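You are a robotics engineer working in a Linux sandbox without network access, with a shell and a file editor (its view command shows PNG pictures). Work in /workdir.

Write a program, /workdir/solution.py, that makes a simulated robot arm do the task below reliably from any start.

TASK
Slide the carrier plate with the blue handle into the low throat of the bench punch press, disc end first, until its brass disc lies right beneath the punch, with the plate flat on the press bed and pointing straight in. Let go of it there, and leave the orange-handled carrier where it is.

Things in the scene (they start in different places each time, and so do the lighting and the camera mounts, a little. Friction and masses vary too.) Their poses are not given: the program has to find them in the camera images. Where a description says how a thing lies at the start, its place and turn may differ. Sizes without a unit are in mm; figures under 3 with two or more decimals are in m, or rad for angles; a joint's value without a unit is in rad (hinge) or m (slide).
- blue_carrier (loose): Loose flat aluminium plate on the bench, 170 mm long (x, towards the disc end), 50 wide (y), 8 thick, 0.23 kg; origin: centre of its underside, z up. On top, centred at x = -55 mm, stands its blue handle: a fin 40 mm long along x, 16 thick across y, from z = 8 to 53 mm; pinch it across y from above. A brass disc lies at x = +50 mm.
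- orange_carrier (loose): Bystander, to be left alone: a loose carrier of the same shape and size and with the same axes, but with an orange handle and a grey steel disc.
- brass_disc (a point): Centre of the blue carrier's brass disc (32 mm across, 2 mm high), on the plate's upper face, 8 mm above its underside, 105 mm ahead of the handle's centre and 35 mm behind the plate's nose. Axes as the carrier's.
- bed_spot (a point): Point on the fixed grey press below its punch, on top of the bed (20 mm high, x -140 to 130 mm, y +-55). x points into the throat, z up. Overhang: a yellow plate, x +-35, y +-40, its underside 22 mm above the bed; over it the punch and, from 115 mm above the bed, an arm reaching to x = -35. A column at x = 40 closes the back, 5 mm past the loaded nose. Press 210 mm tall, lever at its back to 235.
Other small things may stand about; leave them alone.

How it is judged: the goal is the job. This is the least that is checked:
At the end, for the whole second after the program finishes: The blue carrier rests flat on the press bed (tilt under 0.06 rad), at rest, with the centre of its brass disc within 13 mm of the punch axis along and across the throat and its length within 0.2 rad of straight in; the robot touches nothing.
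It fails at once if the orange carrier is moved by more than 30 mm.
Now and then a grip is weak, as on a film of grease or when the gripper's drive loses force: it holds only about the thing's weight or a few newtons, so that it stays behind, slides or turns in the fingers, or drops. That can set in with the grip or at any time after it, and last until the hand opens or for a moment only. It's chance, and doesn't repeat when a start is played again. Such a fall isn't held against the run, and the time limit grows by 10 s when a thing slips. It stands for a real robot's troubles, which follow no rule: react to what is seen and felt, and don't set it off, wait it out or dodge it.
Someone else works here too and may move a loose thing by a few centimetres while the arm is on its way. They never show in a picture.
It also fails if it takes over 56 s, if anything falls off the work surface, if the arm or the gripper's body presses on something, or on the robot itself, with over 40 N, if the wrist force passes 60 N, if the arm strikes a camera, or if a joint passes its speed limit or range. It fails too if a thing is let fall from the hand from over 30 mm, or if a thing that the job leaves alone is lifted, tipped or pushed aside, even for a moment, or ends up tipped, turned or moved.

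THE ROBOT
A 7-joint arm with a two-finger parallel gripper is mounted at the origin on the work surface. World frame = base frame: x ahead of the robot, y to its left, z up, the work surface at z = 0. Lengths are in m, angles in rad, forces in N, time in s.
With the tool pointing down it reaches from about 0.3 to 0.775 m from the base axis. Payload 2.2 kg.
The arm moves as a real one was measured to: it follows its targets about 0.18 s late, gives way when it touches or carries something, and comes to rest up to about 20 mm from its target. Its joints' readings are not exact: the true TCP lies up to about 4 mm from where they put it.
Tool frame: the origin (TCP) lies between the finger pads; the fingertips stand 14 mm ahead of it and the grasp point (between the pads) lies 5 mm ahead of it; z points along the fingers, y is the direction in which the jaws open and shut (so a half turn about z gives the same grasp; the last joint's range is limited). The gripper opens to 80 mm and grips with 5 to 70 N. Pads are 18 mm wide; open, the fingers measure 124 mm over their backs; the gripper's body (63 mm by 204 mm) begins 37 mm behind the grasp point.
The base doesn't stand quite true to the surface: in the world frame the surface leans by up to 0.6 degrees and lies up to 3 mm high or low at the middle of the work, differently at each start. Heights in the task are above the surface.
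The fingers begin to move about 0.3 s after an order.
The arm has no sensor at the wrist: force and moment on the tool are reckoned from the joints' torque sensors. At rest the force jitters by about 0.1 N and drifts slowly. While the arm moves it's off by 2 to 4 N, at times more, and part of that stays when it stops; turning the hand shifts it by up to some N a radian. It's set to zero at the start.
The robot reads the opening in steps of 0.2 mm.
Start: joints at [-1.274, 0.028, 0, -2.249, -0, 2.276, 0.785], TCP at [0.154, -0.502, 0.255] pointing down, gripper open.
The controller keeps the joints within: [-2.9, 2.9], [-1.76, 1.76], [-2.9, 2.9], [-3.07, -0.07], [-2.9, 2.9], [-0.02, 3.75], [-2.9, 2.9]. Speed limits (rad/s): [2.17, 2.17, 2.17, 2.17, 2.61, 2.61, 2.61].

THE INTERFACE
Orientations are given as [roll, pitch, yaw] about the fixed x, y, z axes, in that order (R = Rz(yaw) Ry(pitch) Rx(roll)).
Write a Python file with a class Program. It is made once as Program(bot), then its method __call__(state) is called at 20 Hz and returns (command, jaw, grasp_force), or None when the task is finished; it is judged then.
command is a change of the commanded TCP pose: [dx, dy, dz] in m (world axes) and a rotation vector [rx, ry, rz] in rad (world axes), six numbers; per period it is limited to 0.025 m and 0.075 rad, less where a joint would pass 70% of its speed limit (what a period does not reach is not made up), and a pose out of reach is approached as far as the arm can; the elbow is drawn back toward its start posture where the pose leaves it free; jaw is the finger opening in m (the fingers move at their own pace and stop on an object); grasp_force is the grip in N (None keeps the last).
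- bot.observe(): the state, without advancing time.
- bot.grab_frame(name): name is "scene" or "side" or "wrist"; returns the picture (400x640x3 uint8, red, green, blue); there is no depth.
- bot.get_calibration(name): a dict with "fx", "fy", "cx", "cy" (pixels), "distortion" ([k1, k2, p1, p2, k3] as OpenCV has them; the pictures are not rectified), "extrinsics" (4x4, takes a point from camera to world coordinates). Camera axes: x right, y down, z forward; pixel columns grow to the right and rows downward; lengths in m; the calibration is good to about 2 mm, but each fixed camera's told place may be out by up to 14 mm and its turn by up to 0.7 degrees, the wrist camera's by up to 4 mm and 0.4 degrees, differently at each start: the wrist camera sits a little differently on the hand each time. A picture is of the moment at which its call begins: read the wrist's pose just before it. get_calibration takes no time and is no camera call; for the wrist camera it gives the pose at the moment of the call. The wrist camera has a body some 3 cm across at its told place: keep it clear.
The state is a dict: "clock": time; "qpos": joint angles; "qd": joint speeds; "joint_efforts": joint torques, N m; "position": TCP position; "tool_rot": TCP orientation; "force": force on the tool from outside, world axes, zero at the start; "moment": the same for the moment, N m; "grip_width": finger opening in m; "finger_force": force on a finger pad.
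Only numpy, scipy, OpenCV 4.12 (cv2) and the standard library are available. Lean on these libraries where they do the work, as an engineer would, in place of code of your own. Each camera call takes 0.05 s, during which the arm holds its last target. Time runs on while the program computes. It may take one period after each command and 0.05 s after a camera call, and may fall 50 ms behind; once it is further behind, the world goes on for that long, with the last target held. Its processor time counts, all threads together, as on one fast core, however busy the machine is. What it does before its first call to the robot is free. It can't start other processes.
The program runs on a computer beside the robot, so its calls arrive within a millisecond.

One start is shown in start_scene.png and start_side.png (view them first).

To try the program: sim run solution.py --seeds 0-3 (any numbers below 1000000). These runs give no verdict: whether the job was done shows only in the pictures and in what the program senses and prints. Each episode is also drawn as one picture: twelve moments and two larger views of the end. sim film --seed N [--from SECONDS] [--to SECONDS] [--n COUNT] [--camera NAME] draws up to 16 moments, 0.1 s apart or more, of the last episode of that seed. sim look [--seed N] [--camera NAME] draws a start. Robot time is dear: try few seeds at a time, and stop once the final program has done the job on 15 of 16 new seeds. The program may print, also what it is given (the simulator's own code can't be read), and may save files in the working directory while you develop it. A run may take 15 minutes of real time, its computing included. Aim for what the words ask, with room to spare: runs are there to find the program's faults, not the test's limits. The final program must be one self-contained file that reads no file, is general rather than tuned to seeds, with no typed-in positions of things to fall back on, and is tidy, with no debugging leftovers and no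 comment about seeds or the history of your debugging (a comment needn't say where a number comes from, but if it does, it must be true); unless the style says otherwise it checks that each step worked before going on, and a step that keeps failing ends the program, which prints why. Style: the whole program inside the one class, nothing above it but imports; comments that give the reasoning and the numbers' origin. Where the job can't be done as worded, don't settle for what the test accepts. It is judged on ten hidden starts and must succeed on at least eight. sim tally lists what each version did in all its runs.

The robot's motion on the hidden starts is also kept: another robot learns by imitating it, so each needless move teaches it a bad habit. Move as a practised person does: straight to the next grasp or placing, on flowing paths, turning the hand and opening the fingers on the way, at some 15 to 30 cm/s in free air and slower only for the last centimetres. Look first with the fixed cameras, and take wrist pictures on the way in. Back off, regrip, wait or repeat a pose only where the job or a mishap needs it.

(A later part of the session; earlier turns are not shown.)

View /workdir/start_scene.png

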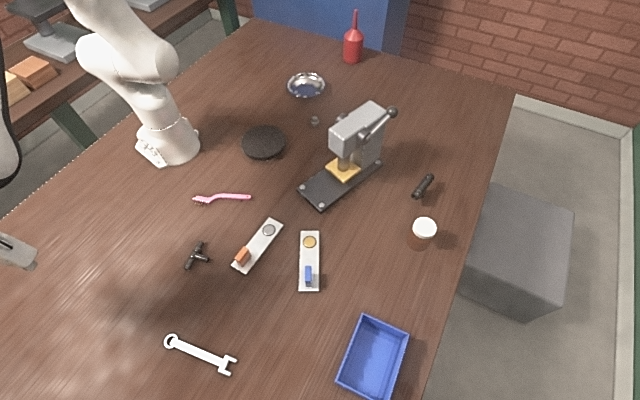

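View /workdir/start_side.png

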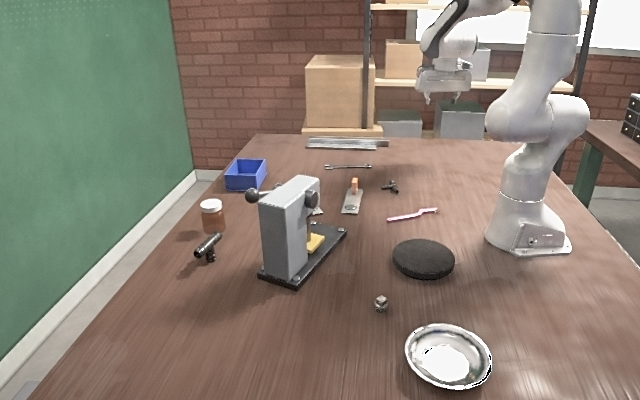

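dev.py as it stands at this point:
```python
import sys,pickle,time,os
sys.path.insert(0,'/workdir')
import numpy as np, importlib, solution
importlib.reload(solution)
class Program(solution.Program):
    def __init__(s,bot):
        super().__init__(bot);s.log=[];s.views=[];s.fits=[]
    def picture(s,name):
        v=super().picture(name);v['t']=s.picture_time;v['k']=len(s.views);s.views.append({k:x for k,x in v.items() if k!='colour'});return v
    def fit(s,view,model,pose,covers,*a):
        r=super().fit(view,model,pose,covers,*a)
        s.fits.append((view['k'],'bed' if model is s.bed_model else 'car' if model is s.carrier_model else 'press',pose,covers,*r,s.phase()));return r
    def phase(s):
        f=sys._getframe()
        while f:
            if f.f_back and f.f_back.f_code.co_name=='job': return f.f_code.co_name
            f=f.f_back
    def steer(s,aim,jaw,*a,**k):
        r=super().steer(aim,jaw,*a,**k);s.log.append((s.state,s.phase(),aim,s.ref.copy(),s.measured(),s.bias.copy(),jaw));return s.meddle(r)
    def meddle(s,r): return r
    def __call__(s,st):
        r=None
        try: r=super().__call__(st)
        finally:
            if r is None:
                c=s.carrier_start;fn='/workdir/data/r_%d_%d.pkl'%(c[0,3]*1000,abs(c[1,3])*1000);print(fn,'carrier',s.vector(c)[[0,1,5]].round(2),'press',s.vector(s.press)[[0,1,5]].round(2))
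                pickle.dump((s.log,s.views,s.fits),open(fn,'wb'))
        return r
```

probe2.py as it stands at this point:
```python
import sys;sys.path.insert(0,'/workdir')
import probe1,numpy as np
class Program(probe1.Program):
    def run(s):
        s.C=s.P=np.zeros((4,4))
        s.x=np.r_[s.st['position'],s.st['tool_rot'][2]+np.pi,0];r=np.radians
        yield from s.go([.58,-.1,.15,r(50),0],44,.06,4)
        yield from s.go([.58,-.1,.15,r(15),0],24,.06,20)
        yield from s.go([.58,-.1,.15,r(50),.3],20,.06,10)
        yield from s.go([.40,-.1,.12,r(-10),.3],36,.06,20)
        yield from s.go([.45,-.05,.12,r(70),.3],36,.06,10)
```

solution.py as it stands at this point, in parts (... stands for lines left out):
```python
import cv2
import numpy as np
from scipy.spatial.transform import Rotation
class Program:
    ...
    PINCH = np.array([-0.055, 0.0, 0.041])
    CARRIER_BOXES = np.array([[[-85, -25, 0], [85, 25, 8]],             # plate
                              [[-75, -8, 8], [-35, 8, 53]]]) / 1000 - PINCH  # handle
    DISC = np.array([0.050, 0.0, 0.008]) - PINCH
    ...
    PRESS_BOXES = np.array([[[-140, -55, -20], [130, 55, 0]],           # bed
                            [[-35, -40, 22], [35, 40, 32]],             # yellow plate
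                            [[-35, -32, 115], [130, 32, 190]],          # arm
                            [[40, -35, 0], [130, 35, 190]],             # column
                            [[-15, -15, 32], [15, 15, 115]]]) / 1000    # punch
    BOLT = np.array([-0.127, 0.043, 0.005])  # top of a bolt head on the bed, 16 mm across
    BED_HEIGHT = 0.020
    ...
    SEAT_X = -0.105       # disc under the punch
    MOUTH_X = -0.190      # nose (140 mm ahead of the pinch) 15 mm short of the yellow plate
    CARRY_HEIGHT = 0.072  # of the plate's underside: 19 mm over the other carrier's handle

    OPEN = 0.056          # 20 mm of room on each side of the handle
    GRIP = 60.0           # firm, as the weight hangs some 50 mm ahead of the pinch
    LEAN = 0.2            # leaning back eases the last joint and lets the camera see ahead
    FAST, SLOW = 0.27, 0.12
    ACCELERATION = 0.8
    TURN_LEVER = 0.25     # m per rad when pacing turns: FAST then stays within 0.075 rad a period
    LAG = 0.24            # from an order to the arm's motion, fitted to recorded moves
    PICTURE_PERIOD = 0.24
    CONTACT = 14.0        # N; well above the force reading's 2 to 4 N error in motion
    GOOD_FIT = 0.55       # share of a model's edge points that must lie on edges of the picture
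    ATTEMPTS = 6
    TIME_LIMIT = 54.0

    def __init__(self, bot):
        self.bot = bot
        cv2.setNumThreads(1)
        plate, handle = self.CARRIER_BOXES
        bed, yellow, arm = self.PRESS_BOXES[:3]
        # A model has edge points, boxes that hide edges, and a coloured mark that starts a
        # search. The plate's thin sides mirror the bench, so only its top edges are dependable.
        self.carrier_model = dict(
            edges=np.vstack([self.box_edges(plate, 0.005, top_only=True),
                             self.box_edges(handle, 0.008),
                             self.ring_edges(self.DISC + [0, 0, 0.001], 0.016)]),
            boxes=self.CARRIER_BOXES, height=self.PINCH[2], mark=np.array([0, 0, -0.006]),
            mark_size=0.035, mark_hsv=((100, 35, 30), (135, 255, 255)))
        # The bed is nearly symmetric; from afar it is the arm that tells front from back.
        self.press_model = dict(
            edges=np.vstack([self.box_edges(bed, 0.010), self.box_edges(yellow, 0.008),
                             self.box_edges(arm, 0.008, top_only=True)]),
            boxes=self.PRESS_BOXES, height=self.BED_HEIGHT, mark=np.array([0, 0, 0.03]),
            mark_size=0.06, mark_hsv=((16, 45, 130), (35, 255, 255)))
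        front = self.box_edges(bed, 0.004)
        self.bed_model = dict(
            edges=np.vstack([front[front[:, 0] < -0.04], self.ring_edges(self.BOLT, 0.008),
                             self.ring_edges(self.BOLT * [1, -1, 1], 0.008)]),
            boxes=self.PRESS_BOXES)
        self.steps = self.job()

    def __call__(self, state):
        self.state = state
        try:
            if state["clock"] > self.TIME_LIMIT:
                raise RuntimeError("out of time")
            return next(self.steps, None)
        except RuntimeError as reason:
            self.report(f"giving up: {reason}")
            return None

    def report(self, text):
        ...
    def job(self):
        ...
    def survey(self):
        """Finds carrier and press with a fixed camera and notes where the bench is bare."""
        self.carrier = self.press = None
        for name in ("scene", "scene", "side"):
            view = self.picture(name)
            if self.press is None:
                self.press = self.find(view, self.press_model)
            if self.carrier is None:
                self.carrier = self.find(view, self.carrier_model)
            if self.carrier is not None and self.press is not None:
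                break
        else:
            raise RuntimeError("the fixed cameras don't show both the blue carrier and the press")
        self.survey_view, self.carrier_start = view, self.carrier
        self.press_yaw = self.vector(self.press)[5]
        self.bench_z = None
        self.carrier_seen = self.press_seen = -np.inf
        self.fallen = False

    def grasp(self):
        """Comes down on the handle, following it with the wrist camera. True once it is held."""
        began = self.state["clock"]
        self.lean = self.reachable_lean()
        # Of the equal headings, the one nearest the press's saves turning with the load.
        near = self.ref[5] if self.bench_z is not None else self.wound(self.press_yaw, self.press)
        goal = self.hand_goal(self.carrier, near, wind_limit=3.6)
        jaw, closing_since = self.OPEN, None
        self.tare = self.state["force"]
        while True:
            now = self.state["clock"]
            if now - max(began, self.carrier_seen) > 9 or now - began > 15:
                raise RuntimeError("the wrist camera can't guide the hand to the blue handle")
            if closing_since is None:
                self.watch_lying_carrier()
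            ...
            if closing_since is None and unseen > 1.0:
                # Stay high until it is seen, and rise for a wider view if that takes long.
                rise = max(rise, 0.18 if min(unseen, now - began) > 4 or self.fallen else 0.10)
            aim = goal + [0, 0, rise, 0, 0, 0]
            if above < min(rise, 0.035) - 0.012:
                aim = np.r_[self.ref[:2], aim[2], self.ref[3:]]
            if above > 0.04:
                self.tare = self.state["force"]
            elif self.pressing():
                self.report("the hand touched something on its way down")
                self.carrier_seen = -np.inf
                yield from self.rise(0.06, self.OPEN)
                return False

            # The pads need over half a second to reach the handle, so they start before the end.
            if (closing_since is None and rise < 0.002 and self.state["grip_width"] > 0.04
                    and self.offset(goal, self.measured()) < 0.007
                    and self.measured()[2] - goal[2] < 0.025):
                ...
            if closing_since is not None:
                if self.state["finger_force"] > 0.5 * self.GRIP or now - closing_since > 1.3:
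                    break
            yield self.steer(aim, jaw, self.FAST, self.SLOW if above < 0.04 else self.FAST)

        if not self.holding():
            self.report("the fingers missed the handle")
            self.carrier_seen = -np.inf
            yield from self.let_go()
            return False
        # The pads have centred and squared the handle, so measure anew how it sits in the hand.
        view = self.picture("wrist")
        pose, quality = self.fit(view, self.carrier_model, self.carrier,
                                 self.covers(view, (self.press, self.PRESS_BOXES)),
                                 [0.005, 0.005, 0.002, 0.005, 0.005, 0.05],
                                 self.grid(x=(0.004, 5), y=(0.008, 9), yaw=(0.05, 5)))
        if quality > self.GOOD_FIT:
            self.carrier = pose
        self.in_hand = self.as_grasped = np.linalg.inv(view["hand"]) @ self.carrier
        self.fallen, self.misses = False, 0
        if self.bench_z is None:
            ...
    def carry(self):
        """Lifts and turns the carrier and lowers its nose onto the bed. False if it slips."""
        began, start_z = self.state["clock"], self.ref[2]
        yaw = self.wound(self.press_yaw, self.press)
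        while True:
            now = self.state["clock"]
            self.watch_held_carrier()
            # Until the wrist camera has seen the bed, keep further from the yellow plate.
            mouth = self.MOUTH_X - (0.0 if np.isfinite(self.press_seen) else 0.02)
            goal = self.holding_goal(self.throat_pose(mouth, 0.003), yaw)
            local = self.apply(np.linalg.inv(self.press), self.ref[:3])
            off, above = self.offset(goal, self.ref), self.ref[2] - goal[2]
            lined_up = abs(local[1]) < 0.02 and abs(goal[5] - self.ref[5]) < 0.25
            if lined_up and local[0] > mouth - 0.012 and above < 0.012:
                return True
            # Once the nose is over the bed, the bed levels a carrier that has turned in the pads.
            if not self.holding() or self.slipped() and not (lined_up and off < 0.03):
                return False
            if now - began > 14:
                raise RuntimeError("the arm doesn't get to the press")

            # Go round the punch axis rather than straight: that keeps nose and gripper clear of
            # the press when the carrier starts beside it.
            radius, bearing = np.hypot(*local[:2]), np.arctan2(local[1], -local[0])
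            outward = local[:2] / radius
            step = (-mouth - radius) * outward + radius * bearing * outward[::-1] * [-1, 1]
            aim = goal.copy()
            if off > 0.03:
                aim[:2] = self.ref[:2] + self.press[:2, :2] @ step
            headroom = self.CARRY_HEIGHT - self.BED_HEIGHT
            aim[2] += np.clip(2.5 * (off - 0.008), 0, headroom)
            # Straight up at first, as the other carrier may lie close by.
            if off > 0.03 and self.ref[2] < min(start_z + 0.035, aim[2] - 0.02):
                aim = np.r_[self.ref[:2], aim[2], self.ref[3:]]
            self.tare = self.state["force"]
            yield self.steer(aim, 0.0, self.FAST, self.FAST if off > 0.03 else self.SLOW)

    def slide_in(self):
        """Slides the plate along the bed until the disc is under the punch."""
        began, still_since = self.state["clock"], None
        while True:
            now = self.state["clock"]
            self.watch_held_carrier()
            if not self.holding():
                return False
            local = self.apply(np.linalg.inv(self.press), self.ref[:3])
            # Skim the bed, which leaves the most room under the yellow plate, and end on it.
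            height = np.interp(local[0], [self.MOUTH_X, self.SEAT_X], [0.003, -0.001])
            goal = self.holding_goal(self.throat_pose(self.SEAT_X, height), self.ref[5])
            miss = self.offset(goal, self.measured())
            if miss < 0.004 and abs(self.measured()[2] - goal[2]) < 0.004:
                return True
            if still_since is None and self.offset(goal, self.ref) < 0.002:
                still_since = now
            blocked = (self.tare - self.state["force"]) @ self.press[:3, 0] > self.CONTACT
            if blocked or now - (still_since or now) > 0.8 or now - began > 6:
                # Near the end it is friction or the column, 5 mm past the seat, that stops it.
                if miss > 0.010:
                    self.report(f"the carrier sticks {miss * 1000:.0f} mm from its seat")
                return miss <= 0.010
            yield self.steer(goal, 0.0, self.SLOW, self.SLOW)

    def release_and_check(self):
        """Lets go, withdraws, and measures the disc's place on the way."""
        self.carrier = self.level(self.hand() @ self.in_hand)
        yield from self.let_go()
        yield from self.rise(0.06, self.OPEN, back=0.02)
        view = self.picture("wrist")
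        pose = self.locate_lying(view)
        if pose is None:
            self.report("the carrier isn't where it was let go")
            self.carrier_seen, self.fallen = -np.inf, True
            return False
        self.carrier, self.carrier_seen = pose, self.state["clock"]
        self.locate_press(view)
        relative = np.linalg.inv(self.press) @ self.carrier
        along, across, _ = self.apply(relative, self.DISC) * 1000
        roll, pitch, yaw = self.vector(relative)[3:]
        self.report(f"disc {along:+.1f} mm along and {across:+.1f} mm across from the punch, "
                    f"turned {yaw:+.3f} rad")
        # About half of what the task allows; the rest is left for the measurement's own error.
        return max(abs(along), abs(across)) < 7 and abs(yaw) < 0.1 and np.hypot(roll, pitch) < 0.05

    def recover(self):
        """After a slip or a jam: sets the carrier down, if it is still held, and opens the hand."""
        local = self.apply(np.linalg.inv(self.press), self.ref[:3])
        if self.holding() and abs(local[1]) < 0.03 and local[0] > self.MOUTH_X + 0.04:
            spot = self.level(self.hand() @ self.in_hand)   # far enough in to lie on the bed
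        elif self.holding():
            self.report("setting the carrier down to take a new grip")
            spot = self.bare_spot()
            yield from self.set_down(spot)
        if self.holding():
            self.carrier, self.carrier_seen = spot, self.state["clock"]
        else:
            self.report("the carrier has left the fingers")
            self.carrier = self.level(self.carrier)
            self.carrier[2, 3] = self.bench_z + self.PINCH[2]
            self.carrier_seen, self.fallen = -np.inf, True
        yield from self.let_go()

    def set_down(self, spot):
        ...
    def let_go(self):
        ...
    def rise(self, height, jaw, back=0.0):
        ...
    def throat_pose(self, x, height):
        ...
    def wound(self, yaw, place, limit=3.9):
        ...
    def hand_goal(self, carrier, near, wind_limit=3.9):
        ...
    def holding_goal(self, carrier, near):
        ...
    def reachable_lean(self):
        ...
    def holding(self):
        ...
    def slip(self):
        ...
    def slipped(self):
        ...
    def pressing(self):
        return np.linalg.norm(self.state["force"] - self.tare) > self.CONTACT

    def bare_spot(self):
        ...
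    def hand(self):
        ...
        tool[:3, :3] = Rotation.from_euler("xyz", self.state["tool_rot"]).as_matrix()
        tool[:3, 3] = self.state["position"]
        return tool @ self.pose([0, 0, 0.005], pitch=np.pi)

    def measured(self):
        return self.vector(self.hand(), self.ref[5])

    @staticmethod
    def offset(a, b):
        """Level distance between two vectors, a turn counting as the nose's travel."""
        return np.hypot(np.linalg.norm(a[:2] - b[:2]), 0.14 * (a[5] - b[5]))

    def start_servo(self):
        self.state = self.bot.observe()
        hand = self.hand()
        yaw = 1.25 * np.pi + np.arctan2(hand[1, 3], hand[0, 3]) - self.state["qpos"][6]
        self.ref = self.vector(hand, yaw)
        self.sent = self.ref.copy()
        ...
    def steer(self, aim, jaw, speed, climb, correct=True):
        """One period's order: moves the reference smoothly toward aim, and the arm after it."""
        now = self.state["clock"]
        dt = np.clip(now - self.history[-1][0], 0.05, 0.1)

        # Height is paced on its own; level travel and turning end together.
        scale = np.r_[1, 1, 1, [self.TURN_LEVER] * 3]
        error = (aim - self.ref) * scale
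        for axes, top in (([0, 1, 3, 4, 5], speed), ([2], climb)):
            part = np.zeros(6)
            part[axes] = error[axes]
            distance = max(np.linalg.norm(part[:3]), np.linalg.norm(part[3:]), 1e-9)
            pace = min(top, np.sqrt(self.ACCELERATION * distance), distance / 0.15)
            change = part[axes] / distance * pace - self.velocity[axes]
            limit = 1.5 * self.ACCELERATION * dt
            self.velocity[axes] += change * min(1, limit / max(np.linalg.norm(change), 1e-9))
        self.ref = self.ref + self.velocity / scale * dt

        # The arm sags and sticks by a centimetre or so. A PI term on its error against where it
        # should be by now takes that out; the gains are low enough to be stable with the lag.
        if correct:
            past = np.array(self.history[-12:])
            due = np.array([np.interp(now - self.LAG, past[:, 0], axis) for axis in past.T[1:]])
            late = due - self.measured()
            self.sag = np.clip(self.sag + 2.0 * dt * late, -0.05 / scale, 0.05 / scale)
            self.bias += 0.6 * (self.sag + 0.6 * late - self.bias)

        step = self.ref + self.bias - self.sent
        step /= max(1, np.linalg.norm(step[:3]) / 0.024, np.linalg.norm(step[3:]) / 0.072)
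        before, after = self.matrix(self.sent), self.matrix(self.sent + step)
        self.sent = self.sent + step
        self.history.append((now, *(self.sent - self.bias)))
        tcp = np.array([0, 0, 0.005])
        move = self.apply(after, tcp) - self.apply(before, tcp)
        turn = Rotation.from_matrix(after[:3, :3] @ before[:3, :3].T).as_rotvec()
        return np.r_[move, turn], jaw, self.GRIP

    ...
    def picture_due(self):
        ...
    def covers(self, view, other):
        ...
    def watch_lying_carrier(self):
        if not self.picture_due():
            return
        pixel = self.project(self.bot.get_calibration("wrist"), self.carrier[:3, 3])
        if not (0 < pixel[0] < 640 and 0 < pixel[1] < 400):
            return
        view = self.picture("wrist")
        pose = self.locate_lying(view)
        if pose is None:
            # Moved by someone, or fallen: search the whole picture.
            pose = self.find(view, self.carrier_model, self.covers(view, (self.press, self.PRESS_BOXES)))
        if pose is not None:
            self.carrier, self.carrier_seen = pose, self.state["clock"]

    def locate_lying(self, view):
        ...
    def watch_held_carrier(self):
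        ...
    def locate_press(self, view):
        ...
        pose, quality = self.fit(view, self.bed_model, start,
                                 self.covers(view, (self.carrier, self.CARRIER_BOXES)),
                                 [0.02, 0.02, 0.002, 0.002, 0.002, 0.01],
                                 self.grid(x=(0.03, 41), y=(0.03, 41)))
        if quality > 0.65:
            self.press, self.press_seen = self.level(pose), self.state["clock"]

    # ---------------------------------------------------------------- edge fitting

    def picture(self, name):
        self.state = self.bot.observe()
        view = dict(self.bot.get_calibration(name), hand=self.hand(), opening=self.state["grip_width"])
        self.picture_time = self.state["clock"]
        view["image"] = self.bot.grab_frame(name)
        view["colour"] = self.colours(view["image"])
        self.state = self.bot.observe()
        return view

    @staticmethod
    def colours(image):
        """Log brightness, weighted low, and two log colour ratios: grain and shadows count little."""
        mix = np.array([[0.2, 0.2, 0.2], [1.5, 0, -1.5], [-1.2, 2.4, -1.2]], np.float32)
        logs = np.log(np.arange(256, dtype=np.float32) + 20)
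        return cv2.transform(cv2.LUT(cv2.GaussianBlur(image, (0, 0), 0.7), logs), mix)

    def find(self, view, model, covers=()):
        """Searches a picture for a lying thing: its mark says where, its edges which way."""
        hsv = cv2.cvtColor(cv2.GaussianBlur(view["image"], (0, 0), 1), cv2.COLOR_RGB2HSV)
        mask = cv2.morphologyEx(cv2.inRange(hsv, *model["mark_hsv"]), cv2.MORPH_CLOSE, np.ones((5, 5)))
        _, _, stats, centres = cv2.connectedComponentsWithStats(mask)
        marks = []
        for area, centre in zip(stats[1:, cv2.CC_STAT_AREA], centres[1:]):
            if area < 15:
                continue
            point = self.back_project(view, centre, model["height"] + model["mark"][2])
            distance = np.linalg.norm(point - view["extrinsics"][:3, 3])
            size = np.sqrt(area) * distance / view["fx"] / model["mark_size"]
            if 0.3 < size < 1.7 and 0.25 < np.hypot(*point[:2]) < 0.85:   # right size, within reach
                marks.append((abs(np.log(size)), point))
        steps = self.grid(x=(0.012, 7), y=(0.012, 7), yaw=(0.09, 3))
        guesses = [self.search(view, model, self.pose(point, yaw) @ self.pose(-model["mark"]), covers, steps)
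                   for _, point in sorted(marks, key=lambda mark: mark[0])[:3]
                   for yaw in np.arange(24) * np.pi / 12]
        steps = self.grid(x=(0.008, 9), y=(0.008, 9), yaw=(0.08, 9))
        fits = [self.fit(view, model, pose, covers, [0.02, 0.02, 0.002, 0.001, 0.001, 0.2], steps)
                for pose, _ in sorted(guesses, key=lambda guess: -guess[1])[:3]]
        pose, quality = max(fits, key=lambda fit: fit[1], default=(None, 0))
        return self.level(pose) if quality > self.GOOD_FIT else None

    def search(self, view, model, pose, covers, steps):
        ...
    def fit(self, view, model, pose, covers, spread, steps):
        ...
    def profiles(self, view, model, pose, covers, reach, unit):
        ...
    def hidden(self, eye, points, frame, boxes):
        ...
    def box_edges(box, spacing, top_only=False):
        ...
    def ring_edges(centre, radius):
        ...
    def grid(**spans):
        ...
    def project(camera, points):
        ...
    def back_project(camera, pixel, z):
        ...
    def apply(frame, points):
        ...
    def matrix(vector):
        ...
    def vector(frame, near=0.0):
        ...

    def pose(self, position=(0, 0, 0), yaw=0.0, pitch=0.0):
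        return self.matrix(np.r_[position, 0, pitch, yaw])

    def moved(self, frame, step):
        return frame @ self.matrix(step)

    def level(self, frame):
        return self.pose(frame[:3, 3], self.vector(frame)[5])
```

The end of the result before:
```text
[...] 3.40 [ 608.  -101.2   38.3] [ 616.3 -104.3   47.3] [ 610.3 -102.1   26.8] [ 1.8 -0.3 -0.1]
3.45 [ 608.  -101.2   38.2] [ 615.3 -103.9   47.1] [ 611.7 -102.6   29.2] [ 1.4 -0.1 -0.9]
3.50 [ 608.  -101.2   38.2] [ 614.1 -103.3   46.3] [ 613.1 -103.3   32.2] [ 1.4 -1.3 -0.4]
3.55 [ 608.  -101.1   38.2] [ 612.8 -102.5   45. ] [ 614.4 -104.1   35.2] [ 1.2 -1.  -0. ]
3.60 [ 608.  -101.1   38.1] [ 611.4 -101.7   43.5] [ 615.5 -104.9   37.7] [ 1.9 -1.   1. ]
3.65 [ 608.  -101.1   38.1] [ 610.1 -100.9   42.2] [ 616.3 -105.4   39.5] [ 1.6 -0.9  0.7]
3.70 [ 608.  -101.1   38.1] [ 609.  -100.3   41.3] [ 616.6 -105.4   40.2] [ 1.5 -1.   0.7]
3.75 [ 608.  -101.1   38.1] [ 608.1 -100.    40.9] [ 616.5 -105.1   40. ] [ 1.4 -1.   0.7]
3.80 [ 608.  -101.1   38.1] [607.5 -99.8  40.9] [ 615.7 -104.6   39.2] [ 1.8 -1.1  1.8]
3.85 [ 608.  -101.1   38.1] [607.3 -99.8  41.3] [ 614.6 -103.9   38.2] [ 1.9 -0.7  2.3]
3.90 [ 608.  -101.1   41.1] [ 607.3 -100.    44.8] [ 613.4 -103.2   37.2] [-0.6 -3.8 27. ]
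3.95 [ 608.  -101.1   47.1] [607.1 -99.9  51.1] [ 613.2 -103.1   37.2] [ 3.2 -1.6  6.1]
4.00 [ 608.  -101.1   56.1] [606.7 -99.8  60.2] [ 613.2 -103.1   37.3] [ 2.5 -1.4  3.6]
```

```bash
cd /workdir; cat > tune.py <<'E'
import numpy as np,itertools
plants=[(.14,11,.6,.001),(.07,7.2,.48,.001),(.11,14,.76,.007),(.12,7.5,.5,.003),(.1,12,.9,.004)]
def run(p,L,kp,ki,A,tau,lag2,dist,top,g):
    d,w,z,f=p;ref=v=sag=b=x=xv=due=0;H=[(-1,0)];S=[];X=[];u=0;tl=-.05
    for k in range(400):
        t=k*.01
        if k%5==0 and k%25!=20:
            dt=t-tl;tl=t;e=dist-ref;pace=np.sign(e)*min(top,np.sqrt(A*abs(e)),abs(e)/tau);v+=np.clip(pace-v,-1.2*dt,1.2*dt);ref+=v*dt
            h=np.array(H);due+=(np.interp(t-L,h[:,0],h[:,1])-due)*(dt/(dt+lag2));late=due-x;sag+=ki*dt*late;b+=.6*(sag+kp*late-b);u=ref+b;H.append((t,ref))
        S.append(u);a=S[max(0,k-int(d*100))]+g*min(1,t);xv+=.01*(w*w*(a-x)-2*z*w*xv);xv=np.sign(xv)*max(abs(xv)-.01*w*w*f,0);x+=.01*xv;X.append(x)
    X=np.array(X)-dist;return X.max()*1000,np.where(abs(X)>.003)[0][-1]*.01
R=[]
for c in itertools.product((.16,.2,.24,.28,.32),(0,.3,.6),(1.2,2.),(.3,.5,.8),(.15,.25),(0,.08)):
    r=np.array([run(p,*c,*s) for p in plants for s in ((.1,.27,.005),(.085,.12,-.005))]);R.append((round(r[:,1].mean()+.08*r[:,0].mean(),2),r[:,0].max().round(1),r[:,0].mean().round(1),r[:,1].max(),r[:,1].mean().round(2),c))
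for r in sorted(R)[:14]: print(*r)
print([r for r in R if r[-1]==(.24,.6,2.,.8,.15,0)])
E
python3 tune.py
```

```text
1.16 2.3 0.8 1.41 1.1 (0.24, 0.6, 2.0, 0.3, 0.15, 0)
1.19 2.2 0.5 1.44 1.14 (0.16, 0.6, 2.0, 0.3, 0.15, 0.08)
1.2 2.8 0.7 1.41 1.14 (0.24, 0.6, 1.2, 0.3, 0.15, 0)
1.2 7.2 1.1 1.55 1.11 (0.28, 0.6, 2.0, 0.5, 0.15, 0)
1.21 2.9 1.0 1.46 1.13 (0.2, 0.6, 1.2, 0.3, 0.25, 0)
1.22 0.8 0.2 1.48 1.21 (0.28, 0.6, 2.0, 0.3, 0.15, 0)
1.23 1.3 0.5 1.5 1.19 (0.24, 0.6, 2.0, 0.3, 0.25, 0)
1.23 5.3 0.7 1.58 1.17 (0.32, 0.6, 2.0, 0.8, 0.15, 0)
1.24 1.7 0.3 1.61 1.21 (0.28, 0.3, 2.0, 0.3, 0.15, 0)
1.24 5.4 1.7 1.45 1.1 (0.2, 0.6, 2.0, 0.3, 0.25, 0)
1.25 2.9 0.7 1.55 1.19 (0.16, 0.6, 1.2, 0.3, 0.15, 0.08)
1.25 9.7 1.8 1.51 1.11 (0.16, 0.6, 1.2, 0.5, 0.15, 0.08)
1.26 1.2 0.3 1.5 1.23 (0.16, 0.6, 2.0, 0.3, 0.25, 0.08)
1.26 6.0 0.8 1.78 1.2 (0.28, 0.6, 1.2, 0.5, 0.15, 0)
[(np.float64(1.79), np.float64(21.6), np.float64(5.8), np.float64(2.31), np.float64(1.32), (0.24, 0.6, 2.0, 0.8, 0.15, 0))]
```

```bash
cd /workdir; cat > t8.py <<'E'
import pickle,glob,numpy as np,solution
np.set_printoptions(precision=2,suppress=True,linewidth=200)
s=solution.Program(None);rng=np.random.default_rng(0);T=[];F=[];U=[];M=[];B=[]
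for f in glob.glob('data/r_*.pkl'):
    log,views,fits=pickle.load(open(f,'rb'));seen=set()
    for k,n,p0,cov,p,q,ph in fits:
        if k==0: continue
        first=(k,n) not in seen;seen.add((k,n))
        if n=='bed': B.append(q);continue
        if ph in('carry','slide_in'): (U if first else M).append(q);continue
        if not first or q<.4: continue
        v=dict(views[k],colour=s.colours(views[k]['image']))
        a=[.02,.02,.004,.003,.003,.1],s.grid(x=(.024,21),y=(.024,21),yaw=(.05,5))
        T.append(s.fit(v,s.carrier_model,s.level(p),cov,*a)[1])
        for i in range(6):
            an=rng.uniform(0,6.3);r=rng.uniform(.02,.05);P,q2=s.fit(v,s.carrier_model,s.level(p)@s.pose([r*np.cos(an),r*np.sin(an),0],rng.normal()*.08),cov,*a)
            if np.linalg.norm(P[:3,3]-p[:3,3])>.005: F.append(q2)
for n,a in zip(('true','false','unmoved','moved','bed'),(T,F,U,M,[b for b in B if b>0])): print(n,len(a),np.percentile(a,[0,2,10,50,90,98,100]))
E
python3 t8.py; for r in 566_169 719_280 583_283 473_360 423_149 620_175; do echo $r; python3 show.py $r f | grep bed; done
```

```text
true 67 [0.47 0.52 0.59 0.69 0.78 0.86 0.9 ]
false 289 [0.   0.   0.05 0.18 0.35 0.48 0.74]
unmoved 112 [0.48 0.54 0.61 0.67 0.73 0.81 0.84]
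moved 94 [0.56 0.59 0.62 0.69 0.76 0.8  0.84]
bed 65 [0.27 0.42 0.58 0.75 0.89 0.96 0.97]
566_169
15 5.33 slide bed [473.7 269.1  18.8   0.   -0.  170.8] q0.93 
16 5.58 slide bed [473.  269.4  19.2   0.    0.  170.9] q0.93 
17 5.83 slide bed [473.9 269.9  19.7   0.1   0.  169.7] q0.69 
18 6.08 slide bed [473.5 270.2  19.7   0.1   0.  169.6] q0.58 
19 6.33 slide bed [473.7 269.5  19.5   0.    0.  169.2] q0.55 
20 7.42 relea bed [473.8 268.7  18.1  -0.    0.  169.7] q0.41 
719_280
12 5.38 carry bed [582.  107.9  18.2   0.   -0.  144.6] q0.75 
13 5.62 carry bed [581.2 108.3  18.5   0.   -0.  144.6] q0.96 
14 5.88 carry bed [580.5 108.8  18.9   0.    0.  144.5] q0.97 
16 6.38 slide bed [579.7 110.   19.7   0.    0.  144.5] q0.84 
17 6.62 slide bed [581.5 112.3  17.1  -0.   -0.  143.4] q0.68 
18 6.88 slide bed [581.5 112.   17.   -0.    0.  143.3] q0.61 
19 7.12 slide bed [581.2 111.7  17.1  -0.    0.  143.4] q0.64 
20 8.22 relea bed [582.9 110.1  17.2   0.    0.  143. ] q0.72 
583_283
16 5.70 carry bed [633.2 306.9  17.9   0.   -0.  105.8] q0.75 
19 6.45 slide bed [633.4 308.9  17.5   0.   -0.  105.5] q0.69 
20 6.70 slide bed [632.9 308.3  17.9   0.    0.  105.1] q0.69 
21 6.95 slide bed [632.8 307.4  17.4   0.   -0.  104.5] q0.54 
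22 8.05 relea bed [633.5 305.9  16.6   0.   -0.  104. ] q0.58 
473_360
14 4.64 carry bed [571.  153.2  12.2   0.    0.  121.9] q0.73 
15 4.89 carry bed [571.6 155.   12.4   0.    0.  122. ] q0.80 
16 5.14 slide bed [571.3 156.1  12.3   0.    0.  122. ] q0.80 
17 5.39 slide bed [570.6 153.9  14.4   0.    0.  121. ] q0.66 
18 5.64 slide bed [570.7 153.4  14.5   0.    0.  120.5] q0.59 
19 5.89 slide bed [570.6 153.8  14.5  -0.    0.1 120.2] q0.64 
20 6.99 relea bed [571.2 153.1  13.4   0.    0.1 119.7] q0.83 
423_149
17 5.28 slide bed [544.6 280.4  24.9   0.   -0.  128.2] q0.82 
18 5.53 slide bed [543.5 282.5  24.2   0.   -0.  129.1] q0.78 
19 5.78 slide bed [545.1 283.4  23.4   0.   -0.  127.8] q0.79 
20 6.03 slide bed [545.2 282.7  24.6   0.    0.  126.8] q0.75 
21 6.28 slide bed [544.9 282.3  23.9   0.   -0.  126.7] q0.79 
22 6.53 slide bed [544.8 282.3  23.8   0.   -0.  126.6] q0.76 
23 7.62 relea bed [546.  281.4  22.    0.    0.  126.2] q0.77 
620_175
17 7.42 carry bed [501.8 276.6  18.6   0.   -0.  115.8] q0.72 
18 7.67 carry bed [500.1 278.   19.    0.   -0.  116.4] q0.72 
19 7.92 carry bed [501.3 277.2  20.6  -0.    0.  115.7] q0.56 
20 8.18 carry bed [501.  278.   21.    0.    0.  116.1] q0.75 
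21 8.43 carry bed [502.1 278.5  21.1  -0.    0.  115.3] q0.78 
22 8.68 slide bed [501.5 279.9  20.9   0.    0.  116.3] q0.69 
23 8.93 slide bed [501.7 279.8  21.6   0.    0.  115.4] q0.73 
24 9.18 slide bed [501.2 279.4  22.    0.    0.  115. ] q0.80 
25 9.43 slide bed [500.1 279.2  21.8  -0.    0.  115.3] q0.64 
26 10.57 relea bed [499.9 278.5  21.4  -0.    0.  115.6] q0.72
```

```bash
cd /workdir; python3 show.py 566_169 p 4.3 9; cp m.png m2.png; python3 show.py 583_283 p 5.4 9;  python3 -c "
import cv2,numpy as np
cv2.imwrite('m.png',np.vstack([cv2.imread('m2.png')[:1600],cv2.imread('m.png')[:1200]]))"
```

View /workdir/m.png

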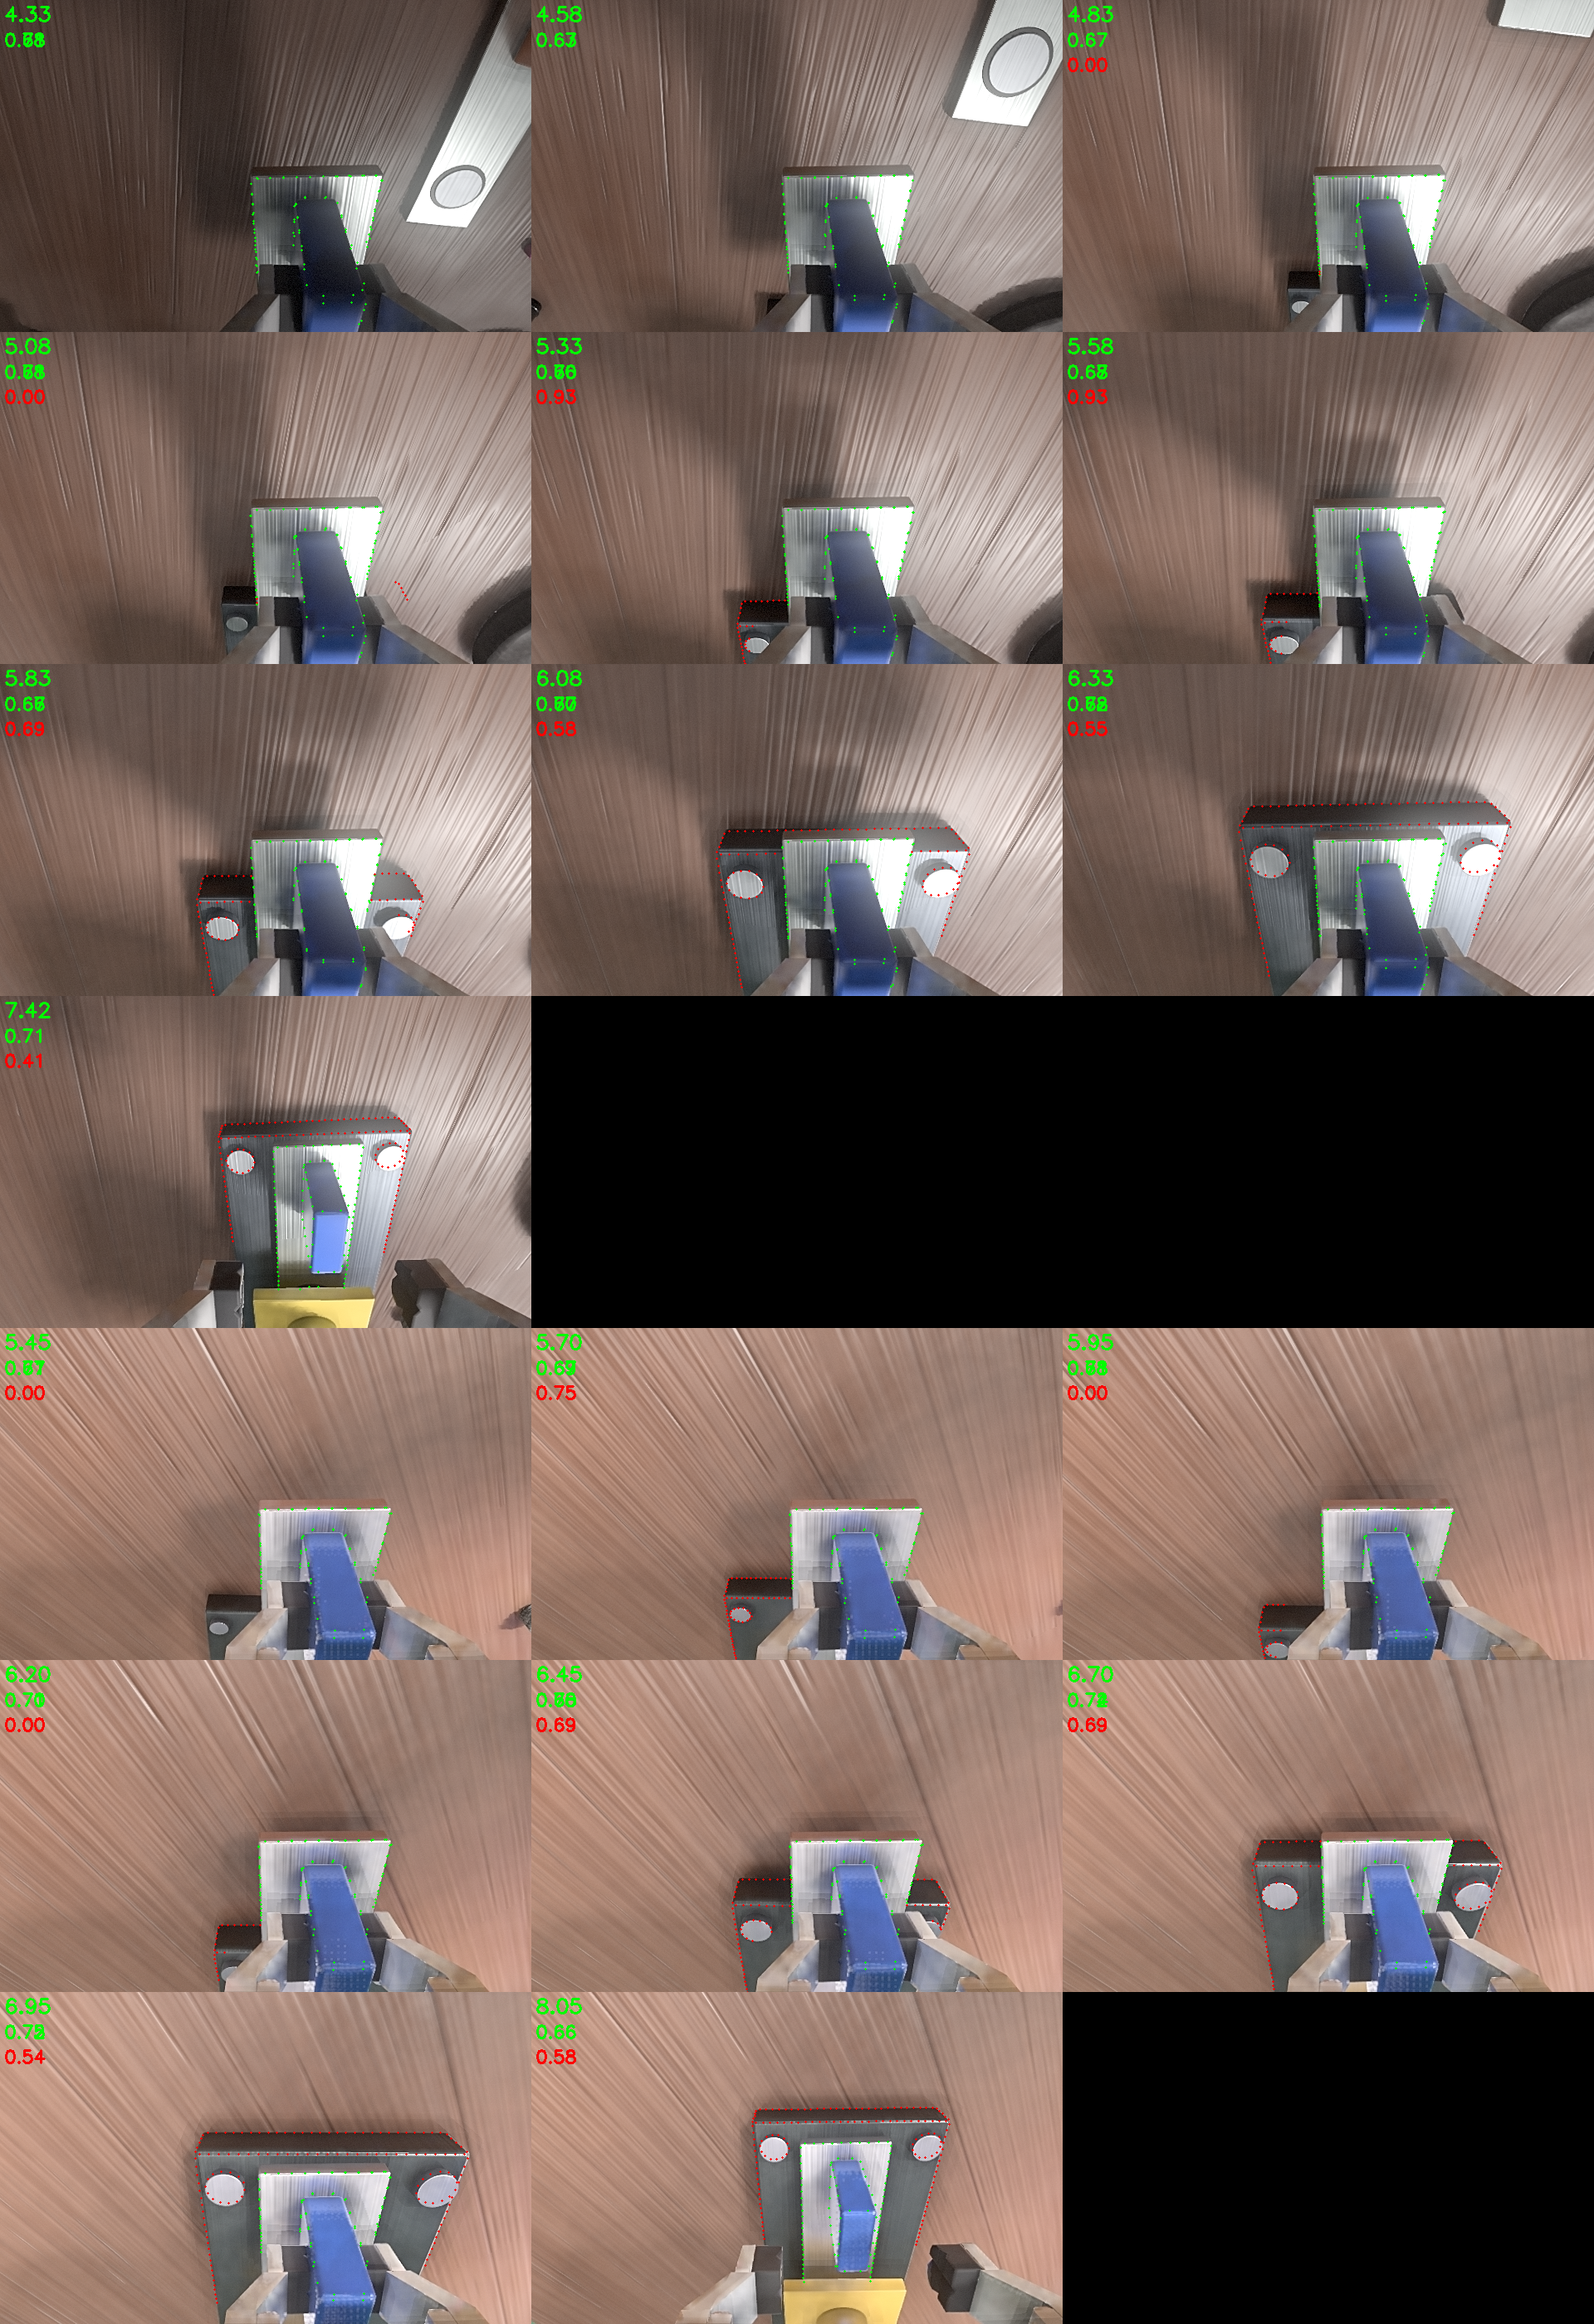

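```bash
cd /workdir; cat > t9.py <<'E'
import pickle,glob,numpy as np,solution
s=solution.Program(None);Fr=[]
for f in glob.glob('data/r_*.pkl'):
    log,views,fits=pickle.load(open(f,'rb'))
    for k,n,p0,cov,p,q,ph in [x for x in fits if x[1]=='bed'][-3:]: Fr.append((dict(views[k],colour=s.colours(views[k]['image'])),p,cov))
R=[];G=s.grid(x=(.004,17),y=(.002,9))
for z in (3,4,5,6,7):
 for r in (7.5,8,8.5):
  S=0
  for v,p,cov in Fr:
   for sg in (1,-1):
    m=dict(boxes=s.PRESS_BOXES,edges=s.ring_edges(np.array([-.127,.043*sg,z*1e-3]),r*1e-3));J,g,_=s.profiles(v,m,p,cov,40,.0004)
    if len(J): S=S+(g/(g+.15))[np.arange(len(J)),np.rint((G*[1,sg,1,1,1,1])@J.T).astype(int)+40].sum(1)
  R.append((round(float(S.max())),z,r,(G[S.argmax(),:2]*1000+[-127,43]).tolist()))
print(*sorted(R)[::-1][:4],sep='\n')
E
python3 t9.py
cat > ed.py <<'E'
p='/workdir/solution.py';s=open(p).read()
def R(a,b,n=1):
    global s
    assert s.count(a)==n,(s.count(a),a)
    s=s.replace(a,b)
def B(a,z,b):
    global s
    i=s.index(a);j=s.index(z,i);s=s[:i]+b+s[j:]
def W(): open(p,'w').write(s)
E
python3 - <<'E'
from ed import *
R("    ACCELERATION = 0.8\n","    SPEED_UP, BRAKING = 1.2, 0.18  # m/s2; the arm is springy and overshoots if braked harder\n")
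R("np.sqrt(self.ACCELERATION * distance)","np.sqrt(2 * self.BRAKING * distance)")
R("limit = 1.5 * self.ACCELERATION * dt","limit = self.SPEED_UP * dt")
R("LAG = 0.24 ","LAG = 0.25 ")
R("GOOD_FIT = 0.55 ","GOOD_FIT = 0.48 ")
R('''            elif self.pressing():
''','''            elif closing_since is None and self.pressing():
''')
R('''        return np.linalg.norm(self.state["force"] - self.tare) > self.CONTACT
''','''        return np.linalg.norm(self.force() - self.tare) > self.CONTACT

    def force(self):
        """The median of three readings, as single ones can spike."""
        return np.median(self.forces[-3:], axis=0)
''')
R('self.tare = self.state["force"]','self.tare = self.force()',4)
R('(self.tare - self.state["force"])','(self.tare - self.force())')
R('''        self.state = state
        try:''','''        self.state = state
        self.forces.append(state["force"])
        try:''')
R('''        self.steps = self.job()''','''        self.forces = []
        self.steps = self.job()''')
B('''        self.carrier = self.press = None
''','''        self.survey_view,''','''        for name in ("scene", "scene", "side"):
            view = self.picture(name)
            self.press, press_fit = self.find(view, self.press_model, self.BED_HEIGHT)
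            self.carrier, carrier_fit = self.find(view, self.carrier_model, self.PINCH[2])
            if min(press_fit, carrier_fit) > self.GOOD_FIT:
                break
        else:
            raise RuntimeError("the fixed cameras don't show both the blue carrier and the press")
''')
R("        self.bench_z = None\n","        self.bench_z = self.last_bed_fit = None\n")
R("height=self.PINCH[2], mark","mark");R("height=self.BED_HEIGHT, mark","mark")
R('def find(self, view, model, covers=()):\n        """Searches a picture for a lying thing: its mark says where, its edges which way."""','def find(self, view, model, height, covers=()):\n        """Searches a picture for a thing lying at that height: pose and quality of the best fit.\n\n        Its coloured mark says where it may be, and its edges which way it points.\n        """')
R('model["height"] + model','height + model')
R('''        pose, quality = max(fits, key=lambda fit: fit[1], default=(None, 0))
        return self.level(pose) if quality > self.GOOD_FIT else None
''','''        return max(fits, key=lambda fit: fit[1], default=(None, 0.0))
''')
B('''        view = self.picture("wrist")
        pose = self.locate_lying(view)
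        if pose is None:
            # Moved''','''    # ---------------------------------------------------------------- edge fitting''','''        self.locate_lying(self.picture("wrist"))

    def locate_lying(self, view):
        """Updates the pose of the carrier where it lies. False if the picture doesn't show it."""
        model, covers = self.carrier_model, self.covers(view, (self.press, self.PRESS_BOXES))
        fits = [self.fit(view, model, self.carrier, covers, [0.02, 0.02, 0.004, 0.003, 0.003, 0.1],
                         self.grid(x=(0.024, 21), y=(0.024, 21), yaw=(0.05, 5)))]
        if fits[0][1] < self.GOOD_FIT:
            # Someone has moved it, or it has fallen: search the whole picture.
            fits.append(self.find(view, model, self.carrier[2, 3], covers))
        pose, quality = max(fits, key=lambda fit: fit[1])
        if self.fallen:
            # It may have landed tilted, with one end or side on the bed or on another thing.
            tilted = pose
            for steps in 2 * (self.grid(x=(0.012, 9), z=(0.021, 15), pitch=(0.24, 13)),
                              self.grid(y=(0.009, 7), z=(0.009, 7), roll=(0.24, 7), yaw=(0.09, 7))):
                tilted, _ = self.search(view, model, tilted, covers, steps)
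            tilted, better = self.fit(view, model, tilted, covers, [0.01] * 3 + [0.1] * 3, self.grid())
            if better > quality:
                pose, quality = tilted, better
        if quality < self.GOOD_FIT:
            return False
        self.carrier = pose if self.tilt(pose) > 0.05 else self.level(pose)
        self.carrier_seen = self.state["clock"]
        return True

    def watch_held_carrier(self):
        """Checks how the carrier sits in the pads and, when near, measures the bed."""
        if not (self.picture_due() or self.misses == 1):
            return
        view = self.picture("wrist")
        model, covers = self.carrier_model, self.covers(view, (self.press, self.PRESS_BOXES))
        _, unmoved = self.fit(view, model, view["hand"] @ self.in_hand, covers,
                              [0.0002] * 3 + [0.002] * 3, self.grid())
        # Between the pads it can only shift in their plane and pitch.
        starts = [self.in_hand] if self.in_hand is self.as_grasped else [self.in_hand, self.as_grasped]
        pose, quality = max((self.fit(view, model, view["hand"] @ start, covers,
                                      [0.004, 0.0003, 0.004, 0.002, 0.05, 0.002],
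                                      self.grid(x=(0.009, 13), z=(0.012, 13), pitch=(0.18, 13)))
                             for start in starts), key=lambda fit: fit[1])
        # Seen from above the tail, the fitted pitch wanders by some 0.04 rad, so a new seat is
        # believed only if it fits clearly better than the old one.
        if quality > max(unmoved + 0.2, self.GOOD_FIT):
            self.in_hand = np.linalg.inv(view["hand"]) @ pose
        self.misses = 0 if quality > self.GOOD_FIT or unmoved > 0.4 else self.misses + 1
        self.carrier = view["hand"] @ self.in_hand
        self.locate_press(view, enough=0.65)

    def locate_press(self, view, enough):
        """Refines the press from the bed's front end, but not from far, grazing views."""
        front = self.apply(self.press, np.array([-0.14, 0, 0]))
        if np.linalg.norm(view["extrinsics"][:3, 3] - front) > 0.28:
            return
        # One corner says little about height and heading, so these are held near the bench's
        # measured height and the fixed camera's heading.
        start = self.pose([*self.press[:2, 3], self.bench_z + self.BED_HEIGHT], self.press_yaw)
        pose, quality = self.fit(view, self.bed_model, start,
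                                 self.covers(view, (self.carrier, self.CARRIER_BOXES)),
                                 [0.02, 0.02, 0.003, 0.003, 0.003, 0.015],
                                 self.grid(x=(0.03, 41), y=(0.03, 41)))
        if quality < 0.35:
            return
        # Glare can wipe out half the edges; a weak fit counts if the one before it agrees.
        agrees = self.last_bed_fit is not None and np.linalg.norm(pose[:3, 3] - self.last_bed_fit) < 0.004
        self.last_bed_fit = pose[:3, 3]
        if quality > enough or agrees:
            self.press, self.press_seen = self.level(pose), True

''')
R("        self.carrier_seen = self.press_seen = -np.inf\n        self.fallen = False","        self.carrier_seen = -np.inf\n        self.press_seen = self.fallen = False")
R("np.isfinite(self.press_seen)","self.press_seen")
B('''        pose = self.locate_lying(view)
        if pose is None:
            self.report("the carrier isn''','''    def recover''','''        if not self.locate_lying(view):
            self.report("the carrier isn't where it was let go")
            self.carrier_seen, self.fallen = -np.inf, True
            return False
        self.locate_press(view, enough=self.GOOD_FIT)
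        if not self.press_seen:
            raise RuntimeError("the wrist camera can't make out the bed, so the place is unchecked")
        relative = np.linalg.inv(self.press) @ self.carrier
        along, across, _ = self.apply(relative, self.DISC) * 1000
        yaw = self.vector(relative)[5]
        self.report(f"disc {along:+.1f} mm along and {across:+.1f} mm across from the punch, "
                    f"turned {yaw:+.3f} rad")
        # Tighter than the task's 13 mm and 0.2 rad, to leave room for the measurement's own error.
        return max(abs(along), abs(across)) < 8 and abs(yaw) < 0.1 and self.tilt(relative) < 0.05

''')
R('''    def level(self, frame):''','''    @staticmethod
    def tilt(frame):
        return np.arccos(min(frame[2, 2], 1.0))

    def level(self, frame):''')
B('''            lined_up = abs(local[1])''','''            if now - began > 14''','''            askew = abs(goal[3:] - self.ref[3:])
            at_mouth = local[0] > mouth - 0.012 and abs(local[1]) < 0.015 and askew[2] < 0.15
            inside = local[0] > self.MOUTH_X + 0.01 and abs(local[1]) < 0.05 and askew[2] < 0.6
            if (at_mouth or inside) and abs(above) < 0.01 and askew[:2].max() < 0.05:
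                return True
            # Once the nose is over the bed, the bed levels a carrier that has turned in the pads.
            over_bed = self.offset(goal, self.measured()) < 0.025
            if not self.holding() or self.slipped() and not over_bed:
                return False
''')
R('''            if off > 0.03:
                aim[:2] = self.ref[:2] + self.press[:2, :2] @ step
            headroom = self.CARRY_HEIGHT - self.BED_HEIGHT
            aim[2] += np.clip(2.5 * (off - 0.008), 0, headroom)
''','''            if off > 0.03:
                aim[:2] = self.ref[:2] + self.press[:2, :2] @ step
            if not (inside and above < 0.02):   # never lift under the yellow plate
                aim[2] += np.clip(2.5 * (off - 0.008), 0, self.CARRY_HEIGHT - self.BED_HEIGHT)
''')
R('''            miss = self.offset(goal, self.measured())
            if miss < 0.004 and''','''            disc = self.apply(self.hand() @ self.in_hand, self.DISC)
            miss = np.linalg.norm(disc[:2] - self.press[:2, 3])
            if miss < 0.004 and''')
R("local[0] > self.MOUTH_X + 0.04:","local[0] > self.MOUTH_X + 0.01:")
R('''            self.carrier[2, 3] = self.bench_z + self.PINCH[2]
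''','''            x, y, _ = self.apply(np.linalg.inv(self.press), self.carrier[:3, 3])
            on_bed = x > self.MOUTH_X and abs(y) < 0.055
            self.carrier[2, 3] = self.bench_z + self.PINCH[2] + on_bed * self.BED_HEIGHT
''')
W()
E
cat > mk.py <<'E'
import sys
# mk.py name "condition" kind duration
n,cond,kind,dur=sys.argv[1:]
open(f'/workdir/{n}.py','w').write(f'''import sys;sys.path.insert(0,'/workdir')
import dev,numpy as np
class Program(dev.Program):
    t0=None;done=False;tc=None
    def meddle(s,r):
        now=s.state['clock'];ph=s.phase()
        if ph=='carry' and s.tc is None: s.tc=now
        t=now-s.tc if s.tc else -1
        x=s.apply(np.linalg.inv(s.press),s.measured()[:3])
        if s.t0 is None and ({cond}): s.t0=now;print('%.2f meddling'%now)
        if s.t0 is None or s.done: return r
        if now-s.t0>{dur} or (r[1]>0 and s.state['grip_width']>.024 and now-s.t0>1): s.done=True;return r
        return (r[0],r[1],5.) if '{kind}'=='weak' else (r[0],max(r[1],.019),r[2])
''')
E
python3 mk.py w1 "t>1.0" weak 99; python3 mk.py w2 "t>1.2" drop 0.6; sim run w1.py --seeds 0-1; sim run w2.py --seeds 2-3
```

```text
(356, 6, 8, [-126.5, 43.0])
(354, 7, 8, [-127.0, 43.0])
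(341, 5, 8, [-126.0, 43.5])
(338, 6, 8.5, [-126.5, 43.5])
seed 0: ran (16.4 s, 0.15 s of it while the program computed)
  peaks (forces smoothed over 0.04 s; joint_speed as a share of its limit): {'wrist_N': 4.29, 'joint_speed': 0.53}
  printed:
      4.6 s  the carrier has left the fingers
    5.15 meddling
      7.7 s  the carrier has left the fingers
     15.1 s  disc -0.5 mm along and -2.4 mm across from the punch, turned -0.003 rad
    /workdir/data/r_652_215.pkl carrier [ 0.65 -0.22  2.95] press [0.58 0.14 0.99]
seed 1: ran (12.77 s, 0.17 s of it while the program computed)
  peaks (forces smoothed over 0.04 s; joint_speed as a share of its limit): {'wrist_N': 5.77, 'joint_speed': 0.28}
  printed:
      4.9 s  setting the carrier down to take a new grip
    4.97 meddling
     11.5 s  disc +0.0 mm along and -0.7 mm across from the punch, turned -0.017 rad
    /workdir/data/r_566_169.pkl carrier [ 0.57 -0.17  1.76] press [0.47 0.27 1.69]
seed 0 drawn, picture: /workdir/pics/film_28_0.png
seed 1 drawn, picture: /workdir/pics/film_28_1.png
2 run
seed 2: ran (14.9 s, 0.25 s of it while the program computed)
  peaks (forces smoothed over 0.04 s; joint_speed as a share of its limit): {'wrist_N': 6.58, 'joint_speed': 0.47}; upsets: ['blue_carrier was moved 19 mm at 2.3 s']
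  printed:
    5.49 meddling
      6.1 s  setting the carrier down to take a new grip
      6.6 s  the carrier has left the fingers
     13.6 s  disc +1.3 mm along and -1.9 mm across from the punch, turned -0.002 rad
    /workdir/data/r_587_81.pkl carrier [ 0.59 -0.08  2.56] press [0.63 0.22 1.05]
seed 3: ran (13.82 s, 0.23 s of it while the program computed)
  peaks (forces smoothed over 0.04 s; joint_speed as a share of its limit): {'wrist_N': 3.99, 'joint_speed': 0.53}; upsets: ['blue_carrier was moved 25 mm at 1.7 s']
  printed:
    5.52 meddling
      6.1 s  setting the carrier down to take a new grip
      6.6 s  the carrier has left the fingers
     12.5 s  disc +0.5 mm along and +0.2 mm across from the punch, turned +0.004 rad
    /workdir/data/r_719_280.pkl carrier [ 0.72 -0.28  2.84] press [0.58 0.11 1.42]
seed 2 drawn, picture: /workdir/pics/film_30_2.png
seed 3 drawn, picture: /workdir/pics/film_30_3.png
2 run
```

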